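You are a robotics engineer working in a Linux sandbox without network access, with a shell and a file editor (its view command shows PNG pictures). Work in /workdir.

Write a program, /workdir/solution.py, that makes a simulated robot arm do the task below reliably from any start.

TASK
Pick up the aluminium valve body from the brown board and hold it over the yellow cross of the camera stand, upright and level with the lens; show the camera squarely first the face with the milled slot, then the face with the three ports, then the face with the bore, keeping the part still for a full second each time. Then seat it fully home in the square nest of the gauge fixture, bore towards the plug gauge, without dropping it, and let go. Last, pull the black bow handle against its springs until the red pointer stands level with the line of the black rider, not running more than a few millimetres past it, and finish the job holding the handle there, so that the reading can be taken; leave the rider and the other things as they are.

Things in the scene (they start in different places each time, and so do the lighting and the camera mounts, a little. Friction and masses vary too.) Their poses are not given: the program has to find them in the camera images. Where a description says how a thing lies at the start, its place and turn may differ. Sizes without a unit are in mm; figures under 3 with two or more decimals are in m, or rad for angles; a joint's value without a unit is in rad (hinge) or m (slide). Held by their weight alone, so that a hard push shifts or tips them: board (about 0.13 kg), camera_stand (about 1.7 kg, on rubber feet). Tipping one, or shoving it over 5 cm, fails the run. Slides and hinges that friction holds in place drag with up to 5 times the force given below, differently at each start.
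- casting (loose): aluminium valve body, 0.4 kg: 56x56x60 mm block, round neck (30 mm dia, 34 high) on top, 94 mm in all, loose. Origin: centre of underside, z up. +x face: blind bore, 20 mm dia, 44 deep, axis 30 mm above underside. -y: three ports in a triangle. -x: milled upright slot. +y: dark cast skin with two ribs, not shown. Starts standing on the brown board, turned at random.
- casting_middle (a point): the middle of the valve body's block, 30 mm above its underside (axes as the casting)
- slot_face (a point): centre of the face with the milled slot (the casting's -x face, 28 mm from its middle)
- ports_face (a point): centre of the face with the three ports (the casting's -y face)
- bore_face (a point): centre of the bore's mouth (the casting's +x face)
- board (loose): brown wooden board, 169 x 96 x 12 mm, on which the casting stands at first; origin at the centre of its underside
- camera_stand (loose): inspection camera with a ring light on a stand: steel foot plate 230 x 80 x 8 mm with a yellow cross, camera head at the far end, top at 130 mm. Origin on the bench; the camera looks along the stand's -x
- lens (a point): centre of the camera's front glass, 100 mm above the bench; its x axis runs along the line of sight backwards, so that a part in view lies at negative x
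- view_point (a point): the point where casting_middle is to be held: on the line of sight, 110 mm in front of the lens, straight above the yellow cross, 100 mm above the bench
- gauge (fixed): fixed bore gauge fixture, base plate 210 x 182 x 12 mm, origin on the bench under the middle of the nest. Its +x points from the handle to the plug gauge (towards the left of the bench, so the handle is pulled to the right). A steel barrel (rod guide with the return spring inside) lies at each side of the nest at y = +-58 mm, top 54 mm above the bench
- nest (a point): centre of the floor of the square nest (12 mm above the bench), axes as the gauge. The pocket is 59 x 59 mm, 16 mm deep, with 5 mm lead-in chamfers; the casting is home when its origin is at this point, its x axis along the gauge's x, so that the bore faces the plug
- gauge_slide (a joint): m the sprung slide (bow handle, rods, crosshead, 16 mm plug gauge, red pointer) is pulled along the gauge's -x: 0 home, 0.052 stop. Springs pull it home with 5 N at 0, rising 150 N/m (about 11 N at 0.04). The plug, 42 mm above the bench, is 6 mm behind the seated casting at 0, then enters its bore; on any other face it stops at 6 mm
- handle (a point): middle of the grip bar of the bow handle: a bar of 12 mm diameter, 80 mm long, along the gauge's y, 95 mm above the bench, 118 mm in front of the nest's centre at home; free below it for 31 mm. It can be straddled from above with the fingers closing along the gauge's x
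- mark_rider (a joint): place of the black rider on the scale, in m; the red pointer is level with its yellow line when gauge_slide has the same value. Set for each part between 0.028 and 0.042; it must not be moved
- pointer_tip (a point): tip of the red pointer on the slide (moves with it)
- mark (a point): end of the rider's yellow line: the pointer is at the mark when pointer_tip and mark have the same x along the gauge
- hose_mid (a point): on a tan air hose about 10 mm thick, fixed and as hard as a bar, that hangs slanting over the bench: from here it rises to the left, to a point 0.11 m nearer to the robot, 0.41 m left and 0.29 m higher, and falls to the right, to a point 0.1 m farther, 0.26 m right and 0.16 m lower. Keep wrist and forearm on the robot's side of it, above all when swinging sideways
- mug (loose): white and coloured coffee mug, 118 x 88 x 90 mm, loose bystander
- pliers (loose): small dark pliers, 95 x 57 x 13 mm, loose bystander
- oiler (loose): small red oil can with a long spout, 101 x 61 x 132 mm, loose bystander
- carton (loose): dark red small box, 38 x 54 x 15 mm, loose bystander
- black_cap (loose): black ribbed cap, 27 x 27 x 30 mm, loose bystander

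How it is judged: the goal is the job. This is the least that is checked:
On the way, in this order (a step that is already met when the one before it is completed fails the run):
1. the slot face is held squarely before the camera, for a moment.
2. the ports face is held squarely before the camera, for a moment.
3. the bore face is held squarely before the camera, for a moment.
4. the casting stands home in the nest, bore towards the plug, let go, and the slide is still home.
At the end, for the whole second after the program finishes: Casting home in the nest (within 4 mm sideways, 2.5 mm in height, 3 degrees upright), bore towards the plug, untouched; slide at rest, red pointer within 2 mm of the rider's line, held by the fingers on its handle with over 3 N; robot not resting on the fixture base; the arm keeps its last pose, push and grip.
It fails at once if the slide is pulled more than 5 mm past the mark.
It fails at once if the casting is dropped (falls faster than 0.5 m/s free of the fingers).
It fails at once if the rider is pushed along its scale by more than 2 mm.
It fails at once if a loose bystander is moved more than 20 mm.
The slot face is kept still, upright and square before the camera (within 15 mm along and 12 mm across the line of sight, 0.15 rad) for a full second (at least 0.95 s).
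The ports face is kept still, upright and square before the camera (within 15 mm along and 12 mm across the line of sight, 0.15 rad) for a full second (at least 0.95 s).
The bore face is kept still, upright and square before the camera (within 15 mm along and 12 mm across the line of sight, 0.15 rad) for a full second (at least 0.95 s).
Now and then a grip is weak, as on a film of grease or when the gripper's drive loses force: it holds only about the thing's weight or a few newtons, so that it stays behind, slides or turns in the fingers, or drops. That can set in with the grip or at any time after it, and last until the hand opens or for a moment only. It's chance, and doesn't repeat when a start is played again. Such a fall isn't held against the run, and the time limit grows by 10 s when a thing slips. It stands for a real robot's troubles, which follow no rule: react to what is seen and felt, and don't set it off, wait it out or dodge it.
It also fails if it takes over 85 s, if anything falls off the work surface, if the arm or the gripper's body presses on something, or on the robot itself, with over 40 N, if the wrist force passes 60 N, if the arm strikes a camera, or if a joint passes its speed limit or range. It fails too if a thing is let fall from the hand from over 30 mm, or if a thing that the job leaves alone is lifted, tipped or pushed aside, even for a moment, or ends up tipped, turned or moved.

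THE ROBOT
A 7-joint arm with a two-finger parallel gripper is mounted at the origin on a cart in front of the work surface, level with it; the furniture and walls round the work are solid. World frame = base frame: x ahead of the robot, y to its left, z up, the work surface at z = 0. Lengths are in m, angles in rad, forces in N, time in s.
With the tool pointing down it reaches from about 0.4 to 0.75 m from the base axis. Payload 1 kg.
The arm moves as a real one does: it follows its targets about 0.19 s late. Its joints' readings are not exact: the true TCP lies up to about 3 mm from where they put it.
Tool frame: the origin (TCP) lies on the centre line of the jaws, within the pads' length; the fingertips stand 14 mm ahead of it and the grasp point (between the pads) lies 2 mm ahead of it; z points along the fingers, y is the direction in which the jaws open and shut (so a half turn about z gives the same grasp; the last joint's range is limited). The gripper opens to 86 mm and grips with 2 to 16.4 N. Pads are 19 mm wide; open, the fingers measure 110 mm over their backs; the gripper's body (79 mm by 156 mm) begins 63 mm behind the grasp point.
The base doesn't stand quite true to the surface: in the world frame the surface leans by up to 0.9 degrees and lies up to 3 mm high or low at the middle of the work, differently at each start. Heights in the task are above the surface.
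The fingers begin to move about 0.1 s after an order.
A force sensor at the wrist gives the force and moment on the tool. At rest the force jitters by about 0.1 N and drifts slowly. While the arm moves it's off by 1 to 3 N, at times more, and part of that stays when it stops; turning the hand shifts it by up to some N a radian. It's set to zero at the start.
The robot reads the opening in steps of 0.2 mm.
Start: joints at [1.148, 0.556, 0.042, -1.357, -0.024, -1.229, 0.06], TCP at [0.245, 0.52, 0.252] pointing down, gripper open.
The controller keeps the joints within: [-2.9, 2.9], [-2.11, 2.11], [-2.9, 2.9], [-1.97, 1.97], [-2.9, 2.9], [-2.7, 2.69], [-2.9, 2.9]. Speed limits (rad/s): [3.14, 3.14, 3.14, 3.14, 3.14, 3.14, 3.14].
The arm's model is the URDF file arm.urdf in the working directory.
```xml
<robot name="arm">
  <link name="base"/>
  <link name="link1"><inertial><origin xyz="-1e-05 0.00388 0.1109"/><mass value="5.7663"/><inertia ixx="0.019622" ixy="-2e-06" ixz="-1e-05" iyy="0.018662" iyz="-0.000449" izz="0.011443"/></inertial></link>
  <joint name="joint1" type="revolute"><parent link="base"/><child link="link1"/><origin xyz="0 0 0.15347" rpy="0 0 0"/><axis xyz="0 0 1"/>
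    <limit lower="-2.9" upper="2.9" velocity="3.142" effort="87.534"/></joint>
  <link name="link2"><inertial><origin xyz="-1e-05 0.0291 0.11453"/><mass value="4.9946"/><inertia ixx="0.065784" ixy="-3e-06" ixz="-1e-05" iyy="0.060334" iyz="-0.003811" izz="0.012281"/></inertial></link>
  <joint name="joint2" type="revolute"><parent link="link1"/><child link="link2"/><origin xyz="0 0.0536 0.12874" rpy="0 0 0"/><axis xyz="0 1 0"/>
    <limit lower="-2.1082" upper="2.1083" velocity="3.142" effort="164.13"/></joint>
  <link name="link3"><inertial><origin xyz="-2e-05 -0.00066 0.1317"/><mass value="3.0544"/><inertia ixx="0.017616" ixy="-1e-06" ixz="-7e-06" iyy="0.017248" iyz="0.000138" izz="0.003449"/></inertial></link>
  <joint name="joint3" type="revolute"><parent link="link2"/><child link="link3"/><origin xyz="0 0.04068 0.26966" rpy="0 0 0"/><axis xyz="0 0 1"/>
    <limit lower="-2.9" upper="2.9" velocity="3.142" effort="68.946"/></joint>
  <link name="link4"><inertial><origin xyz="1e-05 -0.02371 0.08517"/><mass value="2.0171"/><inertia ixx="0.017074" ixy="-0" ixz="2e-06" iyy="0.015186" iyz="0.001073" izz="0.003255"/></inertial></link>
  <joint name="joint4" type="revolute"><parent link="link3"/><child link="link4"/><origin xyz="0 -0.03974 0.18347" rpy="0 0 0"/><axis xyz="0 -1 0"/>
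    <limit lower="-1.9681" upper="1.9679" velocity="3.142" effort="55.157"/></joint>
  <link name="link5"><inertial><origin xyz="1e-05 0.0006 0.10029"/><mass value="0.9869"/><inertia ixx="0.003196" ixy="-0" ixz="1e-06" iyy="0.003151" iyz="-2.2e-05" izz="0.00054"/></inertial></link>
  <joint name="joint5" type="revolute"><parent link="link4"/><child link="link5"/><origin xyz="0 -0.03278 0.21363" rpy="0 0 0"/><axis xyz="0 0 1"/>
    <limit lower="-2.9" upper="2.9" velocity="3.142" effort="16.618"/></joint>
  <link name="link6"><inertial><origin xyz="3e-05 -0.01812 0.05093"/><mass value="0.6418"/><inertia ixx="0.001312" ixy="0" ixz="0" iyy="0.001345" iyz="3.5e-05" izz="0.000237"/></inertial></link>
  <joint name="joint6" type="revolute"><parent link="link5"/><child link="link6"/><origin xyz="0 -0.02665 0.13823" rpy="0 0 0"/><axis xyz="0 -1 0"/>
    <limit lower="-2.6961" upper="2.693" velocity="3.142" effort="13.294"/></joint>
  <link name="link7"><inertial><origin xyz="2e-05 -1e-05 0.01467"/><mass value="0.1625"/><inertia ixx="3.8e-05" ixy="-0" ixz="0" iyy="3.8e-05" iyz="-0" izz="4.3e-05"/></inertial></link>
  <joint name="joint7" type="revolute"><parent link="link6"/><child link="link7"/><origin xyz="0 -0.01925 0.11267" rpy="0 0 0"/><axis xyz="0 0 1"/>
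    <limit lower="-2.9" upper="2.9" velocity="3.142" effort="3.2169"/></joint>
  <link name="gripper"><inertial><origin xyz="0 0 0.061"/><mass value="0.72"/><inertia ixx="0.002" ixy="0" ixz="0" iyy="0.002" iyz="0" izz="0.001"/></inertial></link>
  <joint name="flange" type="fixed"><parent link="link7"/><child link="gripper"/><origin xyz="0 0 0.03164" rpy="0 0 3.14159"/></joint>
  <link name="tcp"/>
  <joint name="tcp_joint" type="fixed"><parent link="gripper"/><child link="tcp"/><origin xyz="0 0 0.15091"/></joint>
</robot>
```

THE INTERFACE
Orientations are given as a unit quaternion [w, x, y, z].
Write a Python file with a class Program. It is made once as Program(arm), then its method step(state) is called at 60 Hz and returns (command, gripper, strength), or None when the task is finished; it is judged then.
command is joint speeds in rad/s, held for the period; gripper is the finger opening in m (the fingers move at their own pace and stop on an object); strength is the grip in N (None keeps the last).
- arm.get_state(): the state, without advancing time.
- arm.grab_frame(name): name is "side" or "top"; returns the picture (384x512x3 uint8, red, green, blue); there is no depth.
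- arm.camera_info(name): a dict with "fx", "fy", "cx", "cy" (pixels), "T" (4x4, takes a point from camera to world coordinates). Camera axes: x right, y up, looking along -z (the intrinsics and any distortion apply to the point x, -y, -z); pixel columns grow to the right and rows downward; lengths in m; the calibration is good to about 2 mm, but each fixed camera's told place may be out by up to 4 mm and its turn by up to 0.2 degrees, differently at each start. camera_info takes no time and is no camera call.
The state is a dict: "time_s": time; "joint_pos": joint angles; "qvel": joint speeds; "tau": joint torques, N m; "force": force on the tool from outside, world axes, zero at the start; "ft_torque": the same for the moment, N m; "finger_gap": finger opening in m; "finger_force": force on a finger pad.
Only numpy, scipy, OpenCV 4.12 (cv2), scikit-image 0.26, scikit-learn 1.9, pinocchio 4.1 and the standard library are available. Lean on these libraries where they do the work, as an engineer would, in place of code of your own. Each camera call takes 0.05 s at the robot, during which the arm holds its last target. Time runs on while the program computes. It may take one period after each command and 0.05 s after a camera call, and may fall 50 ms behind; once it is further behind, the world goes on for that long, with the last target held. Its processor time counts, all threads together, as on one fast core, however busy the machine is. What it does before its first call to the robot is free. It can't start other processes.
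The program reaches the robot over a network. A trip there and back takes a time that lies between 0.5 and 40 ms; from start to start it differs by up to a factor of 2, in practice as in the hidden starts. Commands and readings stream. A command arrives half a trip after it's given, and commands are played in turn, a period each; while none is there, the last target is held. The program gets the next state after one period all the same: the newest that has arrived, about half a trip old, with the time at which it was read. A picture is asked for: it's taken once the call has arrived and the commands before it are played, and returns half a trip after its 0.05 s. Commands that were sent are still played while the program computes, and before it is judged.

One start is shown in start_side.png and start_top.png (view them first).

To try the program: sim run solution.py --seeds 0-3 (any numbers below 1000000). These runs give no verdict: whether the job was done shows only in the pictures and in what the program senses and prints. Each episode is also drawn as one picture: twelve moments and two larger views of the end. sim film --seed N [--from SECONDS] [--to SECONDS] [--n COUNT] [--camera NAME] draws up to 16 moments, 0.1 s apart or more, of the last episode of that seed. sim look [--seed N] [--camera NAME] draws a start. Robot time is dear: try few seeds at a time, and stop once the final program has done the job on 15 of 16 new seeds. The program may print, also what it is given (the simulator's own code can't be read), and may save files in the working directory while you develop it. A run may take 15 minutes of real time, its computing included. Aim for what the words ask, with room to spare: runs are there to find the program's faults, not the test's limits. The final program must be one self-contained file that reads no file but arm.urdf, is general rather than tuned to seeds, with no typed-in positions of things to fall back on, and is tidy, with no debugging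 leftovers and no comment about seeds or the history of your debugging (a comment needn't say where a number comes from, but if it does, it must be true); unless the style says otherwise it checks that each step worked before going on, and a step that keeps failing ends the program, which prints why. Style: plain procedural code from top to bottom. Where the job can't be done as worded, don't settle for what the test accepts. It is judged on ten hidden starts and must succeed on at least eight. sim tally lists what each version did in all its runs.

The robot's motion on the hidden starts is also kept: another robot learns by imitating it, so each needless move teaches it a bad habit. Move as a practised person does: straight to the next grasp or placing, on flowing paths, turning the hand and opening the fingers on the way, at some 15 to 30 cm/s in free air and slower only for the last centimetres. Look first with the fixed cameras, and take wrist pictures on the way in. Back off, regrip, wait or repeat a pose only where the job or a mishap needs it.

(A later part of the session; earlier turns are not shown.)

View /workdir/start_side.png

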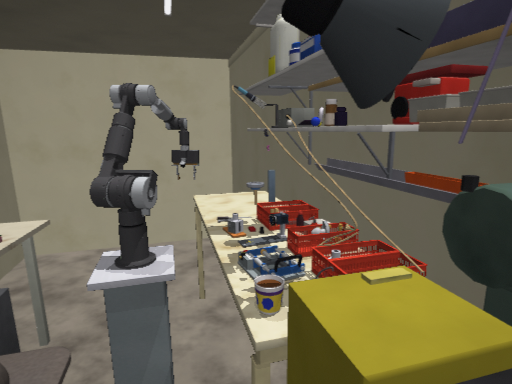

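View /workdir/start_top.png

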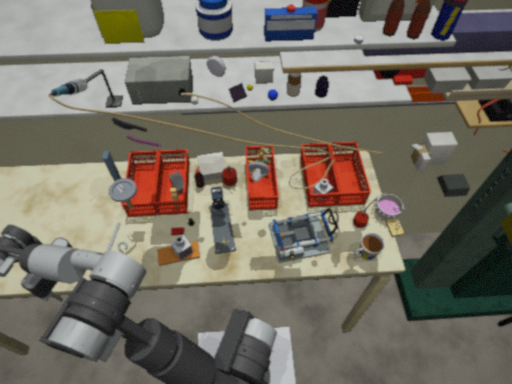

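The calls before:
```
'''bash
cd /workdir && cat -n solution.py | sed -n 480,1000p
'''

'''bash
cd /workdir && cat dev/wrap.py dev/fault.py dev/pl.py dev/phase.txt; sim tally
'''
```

```text
   480	    T, score = best_likeness(views, draw_casting(), attitudes, board, 0.12, [0.042])
   481	    found = fit_casting(views, T, [UP])
   482	    found.T[2, 3] = 0.042
   483	    found.sure = score > 1.9 and found.doubts.max() < 0.2
   484	    return found
   485	
   486	
   487	def mask_fixtures(view, point):
   488	    """Hide, too, those parts of the gauge and the stand that are in front of a casting at the point."""
   489	    hidden = view["hidden"].copy()
   490	    distance = 1e3 * (view["T"][:3, 3] - point) @ view["T"][:3, 2]
   491	    for thing, shapes in (("gauge", draw_gauge(0, 1e3 * scene.mark)), ("stand", draw_stand())):
   492	        lo, hi = window(view, shapes, scene.poses[thing], 0)
   493	        depth = cast_rays(view, shapes, scene.poses[thing], lo, hi, 2)[0]
   494	        hidden[lo[1]:hi[1], lo[0]:hi[0]] |= depth.min(2) < distance - 25
   495	    return dict(view, hidden=hidden)
   496	
   497	
   498	def mark_unchanged(view):
   499	    """Note the pixels that look as they did at first: the casting can't have come to lie there."""
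   500	    first = scene.first_views[view["name"]]
   501	    unchanged = np.clip(1.5 - np.abs(view["image"] - first["image"]).max(2) / 8, 0, 1)
   502	    lo, hi = window(view, draw_casting(), scene.poses["casting"], 0)
   503	    unchanged[lo[1]:hi[1], lo[0]:hi[0]] = 0
   504	    return dict(view, unchanged=unchanged * ~first["hidden"])
   505	
   506	
   507	def find_loose_casting(views, near):
   508	    """Search round a point for the casting, standing, leaning or lying. Returns its pose or None."""
   509	    views = [mark_unchanged(view) for view in views]
   510	    ground = np.r_[near[:2], scene.poses["stand"][2, 3]]
   511	    best, best_score = None, 1.4
   512	    standing = [pin.exp3(k * np.pi / 10 * UP) for k in range(5)]
   513	    leaning = [pin.exp3(0.35 * np.array([np.cos(a), np.sin(a), 0])) @ pin.exp3(k * np.pi / 6 * UP)
   514	               for a in np.arange(8) * np.pi / 4 for k in range(3)]
   515	    lying = [pin.rpy.rpyToMatrix(0, np.pi / 2, k * np.pi / 10) for k in range(20)]
   516	    for attitudes in (standing, leaning, lying):
   517	        T, _ = best_likeness([mask_fixtures(view, ground + 0.04 * UP) for view in views], draw_casting(faces=False),
   518	                             attitudes, ground, 0.13, np.arange(0.029, 0.08, 0.005))
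   519	        open_views = [mask_fixtures(view, T[:3, 3]) for view in views]
   520	        found = fit_casting(open_views, T, np.eye(3))
   521	        if found.T[2, 2] > np.cos(0.1):
   522	            found = fit_casting(open_views, frame(T[:3, 3], heading(found.T)), [UP])
   523	        T = found.T
   524	        T[:3, 3] = least_squares(lambda p: np.concatenate([project(v, p) - found.pixels[v["name"]] for v in views]),
   525	                                 T[:3, 3]).x
   526	        _, score = best_likeness(open_views, draw_casting(), [T[:3, :3]], T[:3, 3], 0.0035, [0.0])
   527	        print("  cand", T[:3, 3], T[:3, 2], heading(T), score, found.misfit)
   528	        if score > best_score:
   529	            best, best_score = T, score
   530	        if best_score > 2.1:
   531	            break
   532	    return best
   533	
   534	
   535	# ---------------------------------------------------------------- survey
   536	
   537	def look(names=("top", "side"), frames=1):
   538	    """Take pictures with the arm at rest. Each view carries its camera and what the robot hides."""
   539	    joints, gap = robot.state["joint_pos"], robot.state["finger_gap"]
   540	    images = [np.mean([robot.arm.grab_frame(name) for _ in range(frames)], 0, "f4") for name in names]
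   541	    views = []
   542	    for name, image in zip(names, images):
   543	        camera = scene.cameras[name]
   544	        arm = cover(camera, arm_outline(joints))
   545	        views.append(dict(camera, name=name, image=image, behind_arm=arm,
   546	                          hidden=arm | cover(camera, hand_outline(joints, gap))))
   547	    return views
   548	
   549	
   550	def by_colour(view):
   551	    """Shadows change brightness more than colour, so most of the brightness is taken out."""
   552	    return dict(view, image=view["image"] - 0.78 * view["image"].mean(2, keepdims=True))
   553	
   554	
   555	def sight_hand(views, doubt):
   556	    """Note where the cameras see the hand, whose place the joints give to within doubt pixels."""
   557	    T = tool_pose(robot.state["joint_pos"])
   558	    found = fit([dict(v, hidden=v["behind_arm"]) for v in views], draw_hand, T, axes=(),
   559	                softs=(1.5, 1.0, 0.6, 0.4, 0.4))
   560	    body = place(T, (0, 0, -125))
   561	    for view, shift, own in zip(views, found.shifts, found.doubts):
   562	        scene.hand_sightings.append((view["name"], body, project(view, body) + shift, np.hypot(doubt, own)))
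   563	    return found
   564	
   565	
   566	def survey():
   567	    """Find the cameras' errors, the bench's height and lean, and the things' places on it."""
   568	    names, things = list(scene.told), list(scene.sightings)
   569	    spreads = np.r_[np.tile([0.002] * 3 + [0.0018] * 3, 2), 0.002, 0.008, 0.008, [0.0015] * 3]
   570	
   571	    def unpack(x):
   572	        errors, bench, arm_error, places = x[:12].reshape(2, 6), x[12:15], x[15:18], x[18:].reshape(-1, 2)
   573	        cameras = {}
   574	        for name, error in zip(names, errors):
   575	            cameras[name] = dict(scene.told[name], T=turned(scene.told[name]["T"], error[3:]))
   576	            cameras[name]["T"][:3, 3] += error[:3] + arm_error
   577	        heights = bench[0] + arm_error[2] + (places - places.mean(0)) @ bench[1:]
   578	        return cameras, {thing: np.r_[p, scene.sightings[thing].T[2, 3] + z]
   579	                         for thing, p, z in zip(things, places, heights)}
   580	
   581	    def residuals(x):
   582	        cameras, points = unpack(x)
   583	        rows = [(project(cameras[name], p) - pixel) / doubt for name, p, pixel, doubt in scene.hand_sightings]
   584	        for thing, found in scene.sightings.items():
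   585	            rows += [(project(cameras[name], points[thing]) - pixel) / np.hypot(0.15, doubt)
   586	                     for (name, pixel), doubt in zip(found.pixels.items(), found.doubts)]
   587	        return np.concatenate([x[:18] / spreads, *rows])
   588	
   589	    start = np.r_[np.zeros(18), np.ravel([scene.sightings[thing].T[:2, 3] for thing in things])]
   590	    solution = least_squares(residuals, start, loss="soft_l1", f_scale=2, x_scale=0.002, max_nfev=6)
   591	    scene.cameras, points = unpack(solution.x)
   592	    scene.poses = {thing: frame(points[thing], heading(scene.sightings[thing].T)) for thing in things}
   593	
   594	
   595	def calibrated(views):
   596	    return [dict(view, **scene.cameras[view["name"]]) for view in views]
   597	
   598	
   599	def first_look():
   600	    """Find everything. Returns the casting's pose, and whether it was seen well."""
   601	    scene.told = {name: robot.arm.camera_info(name) for name in ("top", "side")}
   602	    scene.cameras, scene.hand_sightings = scene.told, []
   603	    views = look(frames=2)
   604	    sight_hand(views, doubt=0.5)
   605	    gauge = fit([by_colour(v) for v in views], lambda mark: draw_gauge(0, mark), spot_gauge(views[0]), settings=[35])
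   606	    scene.sightings = {"gauge": gauge, "stand": fit(views, draw_stand, spot_stand(views[0]))}
   607	    survey()
   608	    views = calibrated(views)
   609	    scene.first_views = {view["name"]: view for view in views}
   610	    scene.mark = read_gauge(views[0], 0, gauge.settings[0])
   611	    if not 0.025 < scene.mark < 0.045:
   612	        raise Failure("the rider is not to be seen on its scale")
   613	    casting = find_casting_on_board(views, spot_board(views[0]) + scene.poses["stand"][2, 3] * UP)
   614	    scene.sightings["casting"] = casting
   615	    survey()
   616	    return scene.poses["casting"], casting.sure
   617	
   618	
   619	def read_gauge(top, slide, mark):
   620	    """How far the pointer has yet to go to the rider's line. The guesses are in mm."""
   621	    slide, mark = fit([by_colour(top)], draw_gauge, scene.poses["gauge"], (), (slide, mark), (1.0, 0.6, 0.4, 0.4)).settings
   622	    return 1e-3 * (mark - slide)
   623	
   624	
   625	# ---------------------------------------------------------------- moving
   626	# A stance is the hand's place and turn and the elbow: x, y, z, yaw, lean about x and y, joint 3.
   627	
   628	def stance_pose(x):
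   629	    return turned(frame(x[:3], x[3]) @ POINT_DOWN, (x[4], x[5], 0))
   630	
   631	
   632	def stance_for(T):
   633	    """The stance for a tool pose, with the nearest yaw that joint 7 allows."""
   634	    axis = -T[:3, 2]
   635	    lean = np.cross(UP, axis) / np.sinc(np.arccos(min(axis[2], 1)) / np.pi)
   636	    middle = np.arctan2(T[1, 3], T[0, 3]) - 0.45
   637	    yaw = middle + np.clip(wrap(heading(turned(T, -lean)) - middle), -2.7, 2.7)
   638	    return np.r_[T[:3, 3], yaw, lean[:2], ELBOW]
   639	
   640	
   641	def stance_over(thing, point):
   642	    """The stance that brings the TCP down to a point of a thing (in mm), the jaws along its x axis."""
   643	    return stance_for(thing @ frame(1e-3 * np.array(point), -np.pi / 2) @ POINT_DOWN)
   644	
   645	
   646	def jacobian(joints):
   647	    return pin.computeFrameJacobian(MODEL, DATA, joints, TCP, pin.LOCAL_WORLD_ALIGNED)
   648	
   649	
   650	def solve_joints(x, joints):
   651	    goal, joints, free = stance_pose(x), joints.copy(), [0, 1, 3, 4, 5, 6]
   652	    joints[2] = x[6]
   653	    for _ in range(2):
   654	        T, J = tool_pose(joints), jacobian(joints)[:, free]
   655	        error = np.r_[goal[:3, 3] - T[:3, 3], pin.log3(goal[:3, :3] @ T[:3, :3].T)]
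   656	        joints[free] += np.linalg.solve(J.T @ J + 1e-5 * np.eye(6), J.T @ error)
   657	    return np.clip(joints, -JOINT_RANGE, JOINT_RANGE)
   658	
   659	
   660	def hand_pose():
   661	    return tool_pose(robot.state["joint_pos"])
   662	
   663	
   664	def force():
   665	    """The wrist force, smoothed over the last few periods."""
   666	    return np.mean(robot.forces, 0)
   667	
   668	
   669	def wake():
   670	    measured = robot.state["joint_pos"]
   671	    robot.target = measured + np.clip(START_JOINTS - measured, -0.02, 0.02)
   672	    robot.joints, robot.expected = robot.target.copy(), robot.target.copy()
   673	    robot.on_the_way = deque([robot.target], maxlen=5)
   674	    robot.forces = deque([robot.state["force"]], maxlen=4)
   675	    robot.trim, robot.trimming, robot.push = np.zeros(7), True, np.zeros(3)
   676	    T = tool_pose(robot.joints)
   677	    robot.stance = np.r_[T[:3, 3], heading(T), 0, 0, robot.joints[2]]
   678	    robot.opening, robot.holding = 0.086, None
   679	
   680	
   681	def tick(x):
   682	    """Command one period towards a stance, and watch the grip."""
   683	    robot.stance, robot.joints = x, solve_joints(x, robot.joints)
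   684	
   685	    # The joints follow with a delay and a lag. Most of what friction then leaves over is trimmed
   686	    # out, but not all, or they would hunt. The give under a wanted push is allowed for.
   687	    robot.on_the_way.append(robot.target)
   688	    robot.expected += (robot.on_the_way[0] - robot.expected) * PERIOD / 0.125
   689	    if robot.trimming:
   690	        robot.trim += 0.15 * (0.7 * np.clip(robot.expected - robot.state["joint_pos"], -0.012, 0.012) - robot.trim)
   691	    give = robot.push @ jacobian(robot.joints)[:3] / JOINT_STIFFNESS
   692	    speeds = (np.clip(robot.joints + robot.trim + give, -JOINT_RANGE, JOINT_RANGE) - robot.target) / PERIOD
   693	    speeds /= max(1, np.abs(speeds).max() / JOINT_SPEED)
   694	    robot.target = robot.target + PERIOD * speeds
   695	    yield speeds, robot.opening, GRIP
   696	
   697	    robot.forces.append(robot.state["force"])
   698	    if robot.holding and abs(robot.state["finger_gap"] - robot.holding) > 0.003:
   699	        robot.holding = None
   700	        raise Mishap("the grip gave way")
   701	
   702	
   703	def ease(u):
   704	    return 0.5 - 0.5 * np.cos(np.pi * np.clip(u, 0, 1))
   705	
   706	
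   707	def shift(vector):
   708	    return np.r_[vector, np.zeros(4)]
   709	
   710	
   711	def travel_time(step):
   712	    return max(np.linalg.norm(step[:3]) / TRAVEL_SPEED, np.abs(step[3:]).max() / TURN_SPEED, 0.5)
   713	
   714	
   715	def glide(*legs, until=None):
   716	    """Follow legs (change of stance, start time, duration) that overlap into one flowing path.
   717	
   718	    Returns whether the path was cut short by until().
   719	    """
   720	    start, end = robot.stance, max(begin + duration for _, begin, duration in legs)
   721	    for t in np.arange(PERIOD, end + PERIOD, PERIOD):
   722	        yield from tick(start + sum(step * ease((t - begin) / duration) for step, begin, duration in legs))
   723	        if until and until():
   724	            return True
   725	    return False
   726	
   727	
   728	def move(goal, duration=None, until=None):
   729	    step = goal - robot.stance
   730	    return (yield from glide((step, 0, duration or travel_time(step)), until=until))
   731	
   732	
   733	def wait(seconds, until=None):
   734	    end = robot.state["time_s"] + seconds
   735	    while robot.state["time_s"] < end:
   736	        if until and until():
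   737	            return True
   738	        yield from tick(robot.stance)
   739	    return False
   740	
   741	
   742	def settle():
   743	    """Let the arm catch up with its commands."""
   744	    yield from wait(0.15)
   745	    yield from wait(0.6, lambda: np.all(np.abs(robot.target - robot.expected) < [0.002] * 6 + [0.008]))
   746	
   747	
   748	def bumping(limit):
   749	    """A test for a wrist force that differs from the present one by more than the limit."""
   750	    before = force()
   751	    return lambda: np.linalg.norm(force() - before) > limit
   752	
   753	
   754	def recoil(duration=0.1):
   755	    """Take back what has been commanded beyond the hand's real place."""
   756	    robot.trimming = False
   757	    yield from move(np.r_[hand_pose()[:3, 3], robot.stance[3:]], duration)
   758	
   759	
   760	def close_on(width):
   761	    """Close the fingers gently on something of this width."""
   762	    robot.trimming = False
   763	    while robot.opening > width - 0.006:
   764	        robot.opening -= 0.07 * PERIOD
   765	        yield from tick(robot.stance)
   766	    robot.opening = 0.0
   767	    firm = yield from wait(0.5, lambda: robot.state["finger_force"] > 0.7 * GRIP)
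   768	    yield from wait(0.05)
   769	    if abs(robot.state["finger_gap"] - width) > 0.003:
   770	        raise Mishap("the fingers missed")
   771	    if not firm:
   772	        raise Mishap("the grip is weak")
   773	    robot.holding = robot.state["finger_gap"]
   774	
   775	
   776	def let_go(opening):
   777	    robot.holding, robot.opening = None, opening
   778	    yield from recoil(0.2)
   779	    yield from wait(0.8, lambda: robot.state["finger_gap"] > opening - 0.012)
   780	
   781	
   782	# ---------------------------------------------------------------- handling the casting
   783	# scene.grasp is the casting's pose in the tool frame.
   784	
   785	def carry_stance(casting):
   786	    """The stance that brings the held casting to a pose."""
   787	    return stance_for(casting @ np.linalg.inv(scene.grasp))
   788	
   789	
   790	def held_pose():
   791	    return hand_pose() @ scene.grasp
   792	
   793	
   794	def over_gauge(point):
   795	    gauge = scene.poses["gauge"]
   796	    return np.all(np.abs((point - gauge[:3, 3]) @ gauge[:3, :2]) < (0.17, 0.14))
   797	
   798	
   799	def pick_up(casting):
   800	    """Grip the neck from above, which leaves all four faces free."""
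   801	    goal = stance_over(casting, (0, 0, NECK_HOLD))
   802	    robot.opening, robot.trimming = 0.056, True
   803	    down = shift(-0.05 * casting[:3, 2])
   804	    across = goal - down - robot.stance
   805	    time = travel_time(across)
   806	    if (yield from glide((across, 0, time), (down, 0.8 * time, 0.9), until=bumping(8))):
   807	        yield from recoil()
   808	        raise Mishap("the hand bumped into something on the way to the casting")
   809	    yield from settle()
   810	    yield from close_on(0.030)
   811	    scene.grasp = np.linalg.inv(hand_pose()) @ casting
   812	    scene.grasp[1, 3] = 0    # the jaws centre it
   813	
   814	
   815	def carry_legs(goal, height):
   816	    """A path that lifts the casting to a height and swings it across to over the goal.
   817	
   818	    It comes in towards the robot early and goes out late, which keeps the wrist clear of the hose
   819	    and the casting clear of the lens. Returns the legs and the time when it arrives.
   820	    """
   821	    rise = shift((height - robot.stance[2]) * UP)
   822	    across = goal - robot.stance
   823	    across[2] = 0
   824	    time, lift_time = travel_time(across), 0.4 + 5 * abs(rise[2])
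   825	    begin = 0 if rise[2] < 0.02 else lift_time * (0.85 if over_gauge(robot.stance[:3]) else 0.5)
   826	    outward = scene.poses["stand"][:3, 0]
   827	    depth = across[:3] @ outward
   828	    radial = shift(depth * outward)
   829	    legs = [(rise, 0, lift_time), (across - radial, begin, time), (radial, begin + 0.2 * time * (depth > 0), 0.8 * time)]
   830	    return legs, begin + time
   831	
   832	
   833	def carry(goal):
   834	    robot.trimming = True
   835	    if (yield from glide(*carry_legs(goal, goal[2])[0], until=bumping(14))):
   836	        yield from recoil()
   837	        raise Mishap("the casting bumped into something")
   838	    yield from settle()
   839	
   840	
   841	def measure_grasp(side):
   842	    """The casting's pose in the tool frame, by the side camera."""
   843	    T, hand = held_pose(), hand_pose()
   844	    rough, _ = best_likeness([side], draw_casting(), [T[:3, :3]], T[:3, 3], 0, np.arange(-0.026, 0.008, 0.002))
   845	    sight = (T[:3, 3] - side["T"][:3, 3]) * (1, 1, 0)
   846	    sight /= np.linalg.norm(sight)
   847	    axes = [UP, hand[:3, 1]] if abs(sight @ hand[:3, 1]) > 0.7 else [UP]    # it can swing only about the jaws' axis
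   848	    found = fit_casting([side], rough, axes, trust=0.1)
   849	    pixel = project(side, T[:3, 3])
   850	    freedom = np.diag([0.001, 0.001, 0.005])    # it slides along the fingers most readily
   851	    rates = project(side, T[:3, 3] + freedom @ hand[:3, :3].T) - pixel
   852	    moved = freedom @ np.linalg.pinv(rates.T) @ (found.pixels["side"] - pixel)
   853	    grasp = np.linalg.inv(hand) @ found.T
   854	    grasp[:3, 3] = scene.grasp[:3, 3] + moved * (1, 0, 1)
   855	    print("  grasp", 1e3 * difference(grasp, scene.grasp)[0], difference(grasp, scene.grasp)[1], np.round(scene.dbg,2))
   856	    return grasp
   857	
   858	
   859	def difference(T, other):
   860	    """The shift and the rotation vector that take the other pose to T."""
   861	    return T[:3, 3] - other[:3, 3], pin.log3(T[:3, :3] @ other[:3, :3].T)
   862	
   863	
   864	def review(fresh=False):
   865	    """With the arm at rest, refine the survey and the grasp. Returns the grasp as measured.
   866	
   867	    Small differences are mostly noise and count only in part, unless a fresh measure is asked for.
   868	    """
   869	    views = look(("side", "top"))
   870	    sight_hand(views, doubt=0.25)
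   871	    survey()
   872	    grasp = measure_grasp(calibrated(views)[0])
   873	    moved, turn = difference(grasp, scene.grasp)
   874	    if not fresh and abs(moved[2]) < 0.003 and np.linalg.norm(turn) < 0.09:
   875	        moved, turn = 0.7 * moved, (0, 0, 0.25 * turn[2])
   876	    scene.grasp = turned(scene.grasp, turn)
   877	    scene.grasp[:3, 3] += moved
   878	    yield from tick(robot.stance)
   879	    return grasp
   880	
   881	
   882	def show_face(name, yaw):
   883	    """Hold a face squarely before the lens, and still for over a second."""
   884	    view_pose = frame(0.1 * UP, yaw)
   885	    for _ in range(3):
   886	        yield from carry(carry_stance(scene.poses["stand"] @ view_pose))
   887	        start = robot.state["time_s"]
   888	        grasp = yield from review()
   889	        if robot.state["finger_force"] < 0.5 * GRIP or grasp[2, 3] > 1e-3 * NECK_HOLD + 0.012:
   890	            break
   891	        off, askew = difference(held_pose(), scene.poses["stand"] @ view_pose)
   892	        print(name, off, askew)
   893	        if np.linalg.norm(off) > 0.008 or np.linalg.norm(askew) > 0.08:
   894	            continue
   895	        yield from wait(start + 1.02 - robot.state["time_s"])
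   896	        grasp_now = measure_grasp(look(["side"])[0])
   897	        yield from tick(robot.stance)
   898	        moved, turn = difference(grasp_now, grasp)
   899	        if abs(moved[2]) < 0.0028 and np.linalg.norm(turn) < 0.1:
   900	            return
   901	        scene.grasp = grasp_now
   902	    raise Mishap(f"the casting slips in the fingers while its {name} face is shown")
   903	
   904	
   905	def nest_stance(height=0.0):
   906	    return carry_stance(scene.poses["gauge"] @ frame((0.042 + height) * UP))
   907	
   908	
   909	def lower_into_nest():
   910	    """Carry the casting over the nest and lower it. Returns whether it is felt to stand on the floor."""
   911	    home, bumped = nest_stance(), bumping(14)
   912	    legs, arrival = carry_legs(home, home[2] + CLEARANCE)
   913	    robot.trimming = True
   914	    if (yield from glide(*legs, (shift((0.023 - CLEARANCE) * UP), arrival - 0.15, 0.75), until=bumped)):
   915	        return False
   916	    yield from wait(0.1)
   917	    hanging, robot.trimming = force()[2], False
   918	
   919	    def height():
   920	        return hand_pose()[2, 3] - home[2]
   921	
   922	    def stopped():
   923	        return bumped() or (height() < 0.004 and force()[2] - hanging > 4)
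   924	
   925	    for twists in range(2):
   926	        felt = yield from move(home - shift(0.003 * UP), 1.1 - 0.5 * twists, stopped)
   927	        felt = felt or (yield from move(home - shift(0.007 * UP), 0.6, stopped))
   928	        print("seat", felt, hand_pose()[:3, 3] - home[:3], force(), hanging)
   929	        if height() < 0.005 and not felt:
   930	            raise Mishap("the nest's floor was not felt")
   931	        if height() < 0.005 or twists:
   932	            return height() < 0.005
   933	        # It is caught on the chamfers: turn it to and fro under a light push until it drops in.
   934	        caught = height()
   935	        yield from move(np.r_[hand_pose()[:3, 3] - 0.003 * UP, robot.stance[3:]], 0.1)
   936	        for angle, duration in ((0.1, 0.6), (-0.1, 1.0)):
   937	            goal = np.r_[robot.stance[:3], home[3] + angle, home[4:]]
   938	            if (yield from move(goal, duration, lambda: height() < caught - 0.0015)):
   939	                home[3] = heading(turned(hand_pose(), (-home[4], -home[5], 0)))
   940	                break
   941	        else:
   942	            return False
   943	
   944	
   945	def seat(regripped):
   946	    for attempt in range(3):
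   947	        if attempt or regripped:
   948	            yield from carry(nest_stance(CLEARANCE))
   949	            yield from review(fresh=True)
   950	        if (yield from lower_into_nest()):
   951	            return (yield from let_go(0.056))
   952	        yield from recoil()
   953	    raise Failure("the casting will not go into the nest")
   954	
   955	
   956	def set_down():
   957	    """Lower the casting until it stands on something."""
   958	    robot.trimming = False
   959	    drop = held_pose()[2, 3] - 0.030 - scene.poses["stand"][2, 3] + 0.004
   960	    try:
   961	        yield from move(robot.stance - shift(drop * UP), 0.5 + 20 * drop, bumping(4))
   962	    except Mishap:
   963	        pass
   964	
   965	
   966	def look_for_casting(near):
   967	    """Open the hand, draw it up and aside so that both cameras can see, and find the casting."""
   968	    if robot.holding:
   969	        yield from set_down()
   970	    yield from let_go(0.056)
   971	    for aside in (0.07, 0.16):
   972	        spot = np.r_[min(near[0], 0.5), near[1] + aside, scene.poses["stand"][2, 3] + 0.19]
   973	        goal = stance_for(frame(spot, np.arctan2(spot[1], spot[0])) @ POINT_DOWN)
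   974	        rise = shift((spot[2] - robot.stance[2]) * UP)
   975	        across = goal - rise - robot.stance
   976	        robot.trimming = True
   977	        yield from glide((rise, 0, travel_time(rise)), (across, 0.6 * travel_time(rise), travel_time(across)))
   978	        yield from settle()
   979	        views = look(frames=2)
   980	        sight_hand(views, doubt=0.25)
   981	        survey()
   982	        casting = find_loose_casting(calibrated(views), near)
   983	        yield from tick(robot.stance)
   984	        if casting is not None:
   985	            return casting
   986	    raise Failure("the casting is lost from sight")
   987	
   988	
   989	def is_home(casting):
   990	    error = np.linalg.inv(scene.poses["gauge"]) @ casting
   991	    return np.linalg.norm(error[:3, 3] - 0.042 * UP) < 0.005 and np.linalg.norm(pin.log3(error[:3, :3])) < 0.15
   992	
   993	
   994	def inspect_and_seat(casting, sure):
   995	    faces = list(FACES)
   996	    if not sure:
   997	        casting = yield from look_for_casting(casting[:3, 3])
   998	    for _ in range(4):
   999	        try:
  1000	            if casting[2, 2] < 0.75:
```

```text
import sys,time,pickle,os,copy;sys.path.insert(0,'/workdir')
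import numpy as np
import solution as S
np.set_printoptions(precision=4,suppress=True,linewidth=200)
class Arm:
    def __init__(s,arm): s.arm=arm;s.pics=[];s.info={};s.tag=''
    def camera_info(s,n): s.info[n]=s.arm.camera_info(n);return s.info[n]
    def get_state(s): return s.arm.get_state()
    def grab_frame(s,n): f=s.arm.grab_frame(n);s.pics.append((n,S.robot.state,f,s.tag));return f
def where(g):
    o=[]
    while g is not None and hasattr(g,'gi_code'): o.append(g.gi_code.co_name);g=g.gi_yieldfrom
    return '/'.join(x for x in o[1:] if x not in('tick',))
class Program:
    def __init__(s,arm): s.arm=Arm(arm);s.p=S.Program(s.arm);s.log=[];s.saved=0;s.id=None
    def save(s):
        pickle.dump(dict(log=s.log,pics=s.arm.pics,info=s.arm.info,scene=dict(vars(S.scene))),open('/workdir/logs/r_%s.pkl'%s.id,'wb'))
    def fault(s,st,r,tag): return r
    def step(s,st):
        if s.id is None: s.id=str(time.time_ns()//1000)[-10:];print('log',s.id)
        try: r=s.p.step(st)
        except Exception: s.save();raise
        if r is None:
            s.tail=getattr(s,'tail',0)+1
            if s.tail==1: s.p0=S.hand_pose()[:3,3];s.t_end=st['time_s']
            if st['time_s']<s.t_end+1.1: s.log.append(dict(s.log[-1],**st,**{}));return np.zeros(7),S.robot.opening,S.GRIP
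            s.arm.tag='end';V=S.look(frames=2)
            print('END t=%.1f drift'%s.t_end,(S.hand_pose()[:3,3]-s.p0)*1e3,'left %.2f'%(1e3*S.read_gauge(V[0],1e3*S.scene.mark,1e3*S.scene.mark)),'gap',st['finger_gap'],st['finger_force']);s.save();return None
        s.arm.tag=tag=where(s.p.commands);r=s.fault(st,r,tag)
        s.log.append(dict(st,tag=tag,x=S.robot.stance.copy(),exp=S.robot.expected.copy(),trim=S.robot.trim.copy(),open=r[1]))
        return r
import sys,random;sys.path.insert(0,'/workdir/dev')
import wrap
from wrap import S,np
PH,LO,HI=open('/workdir/dev/phase.txt').read().split()
class Program(wrap.Program):
    """Lets the casting slide out once, at a random moment of one phase."""
    def __init__(s,arm):
        super().__init__(arm);s.t=None;s.delay=random.SystemRandom().uniform(float(LO),float(HI));s.done=False
    def fault(s,st,r,tag):
        if s.t is None and PH in tag: s.t=st['time_s']+s.delay;print('FAULT',PH,round(s.delay,2),round(s.t,2))
        if s.t and st['time_s']>s.t and not s.done:
            if PH in('draw_slide',):
                if r[1]>.02: s.done=True
                return r[0],r[1],2.5
            if st['time_s']<s.t+.22: return r[0],0.0308,r[2]
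        return r
import sys,pickle;from plot import *;from kin import fk
R=pickle.load(open(f'/workdir/logs/r_{sys.argv[1]}.pkl','rb'));L=R['log']
if len(sys.argv)>2: L=[l for l in L if float(sys.argv[2])<=l['time_s']<=float(sys.argv[3])]
A=lambda k:np.array([l[k] for l in L]);t=A('time_s')
P=np.array([fk(q)[:3,3] for q in A('joint_pos')]);X=np.array([fk(q)[:3,3] for q in A('exp')])
V=np.linalg.norm(np.gradient(P,axis=0),axis=1)*60
plot(t,[('tcp-expected mm',np.clip(1e3*(P-X),-8,8)),('trim',A('trim')),('force',A('force')),('torque',A('ft_torque')),('gap,ff',np.c_[A('finger_gap')*1e3,A('finger_force')]),('z mm',P[:,2]*1e3),('speed',np.clip(V,0,.5))],[x.split('/')[0][:4]+'.'+x.split('/')[-1][:6] for x in A('tag')])
seat/carry 0.3 1.5
version 1, dev/grab.py: 2 runs, on seeds 0-1; peak wrist force 1 N, highest fall 0 mm, largest shift of a thing to be left alone 0 mm
version 2, dev/grab.py: 22 runs, on seeds 2-23; peak wrist force 0 N, highest fall 0 mm, largest shift of a thing to be left alone 0 mm
version 3, dev/explore.py: 1 runs, on seeds 1; peak wrist force 12 N, highest fall 0 mm, largest shift of a thing to be left alone 0 mm
version 4, dev/grab.py: 40 runs, on seeds 24-63; peak wrist force 1 N, highest fall 0 mm, largest shift of a thing to be left alone 0 mm
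version 5, dev/wrap.py: 5 runs, on seeds 0-3; peak wrist force 15 N, highest fall 0 mm, largest shift of a thing to be left alone 0 mm
version 6, dev/fault.py: 1 runs, on seeds 4; peak wrist force 13 N, highest fall 44 mm, largest shift of a thing to be left alone 0 mm
version 7, dev/probe.py: 8 runs, on seeds 5-12; peak wrist force 13 N, highest fall 0 mm, largest shift of a thing to be left alone 0 mm
version 8, dev/fault.py: 8 runs, on seeds 13-20; peak wrist force 41 N, highest fall 54 mm, largest shift of a thing to be left alone 0 mm
The program as it stands hasn't run.
```

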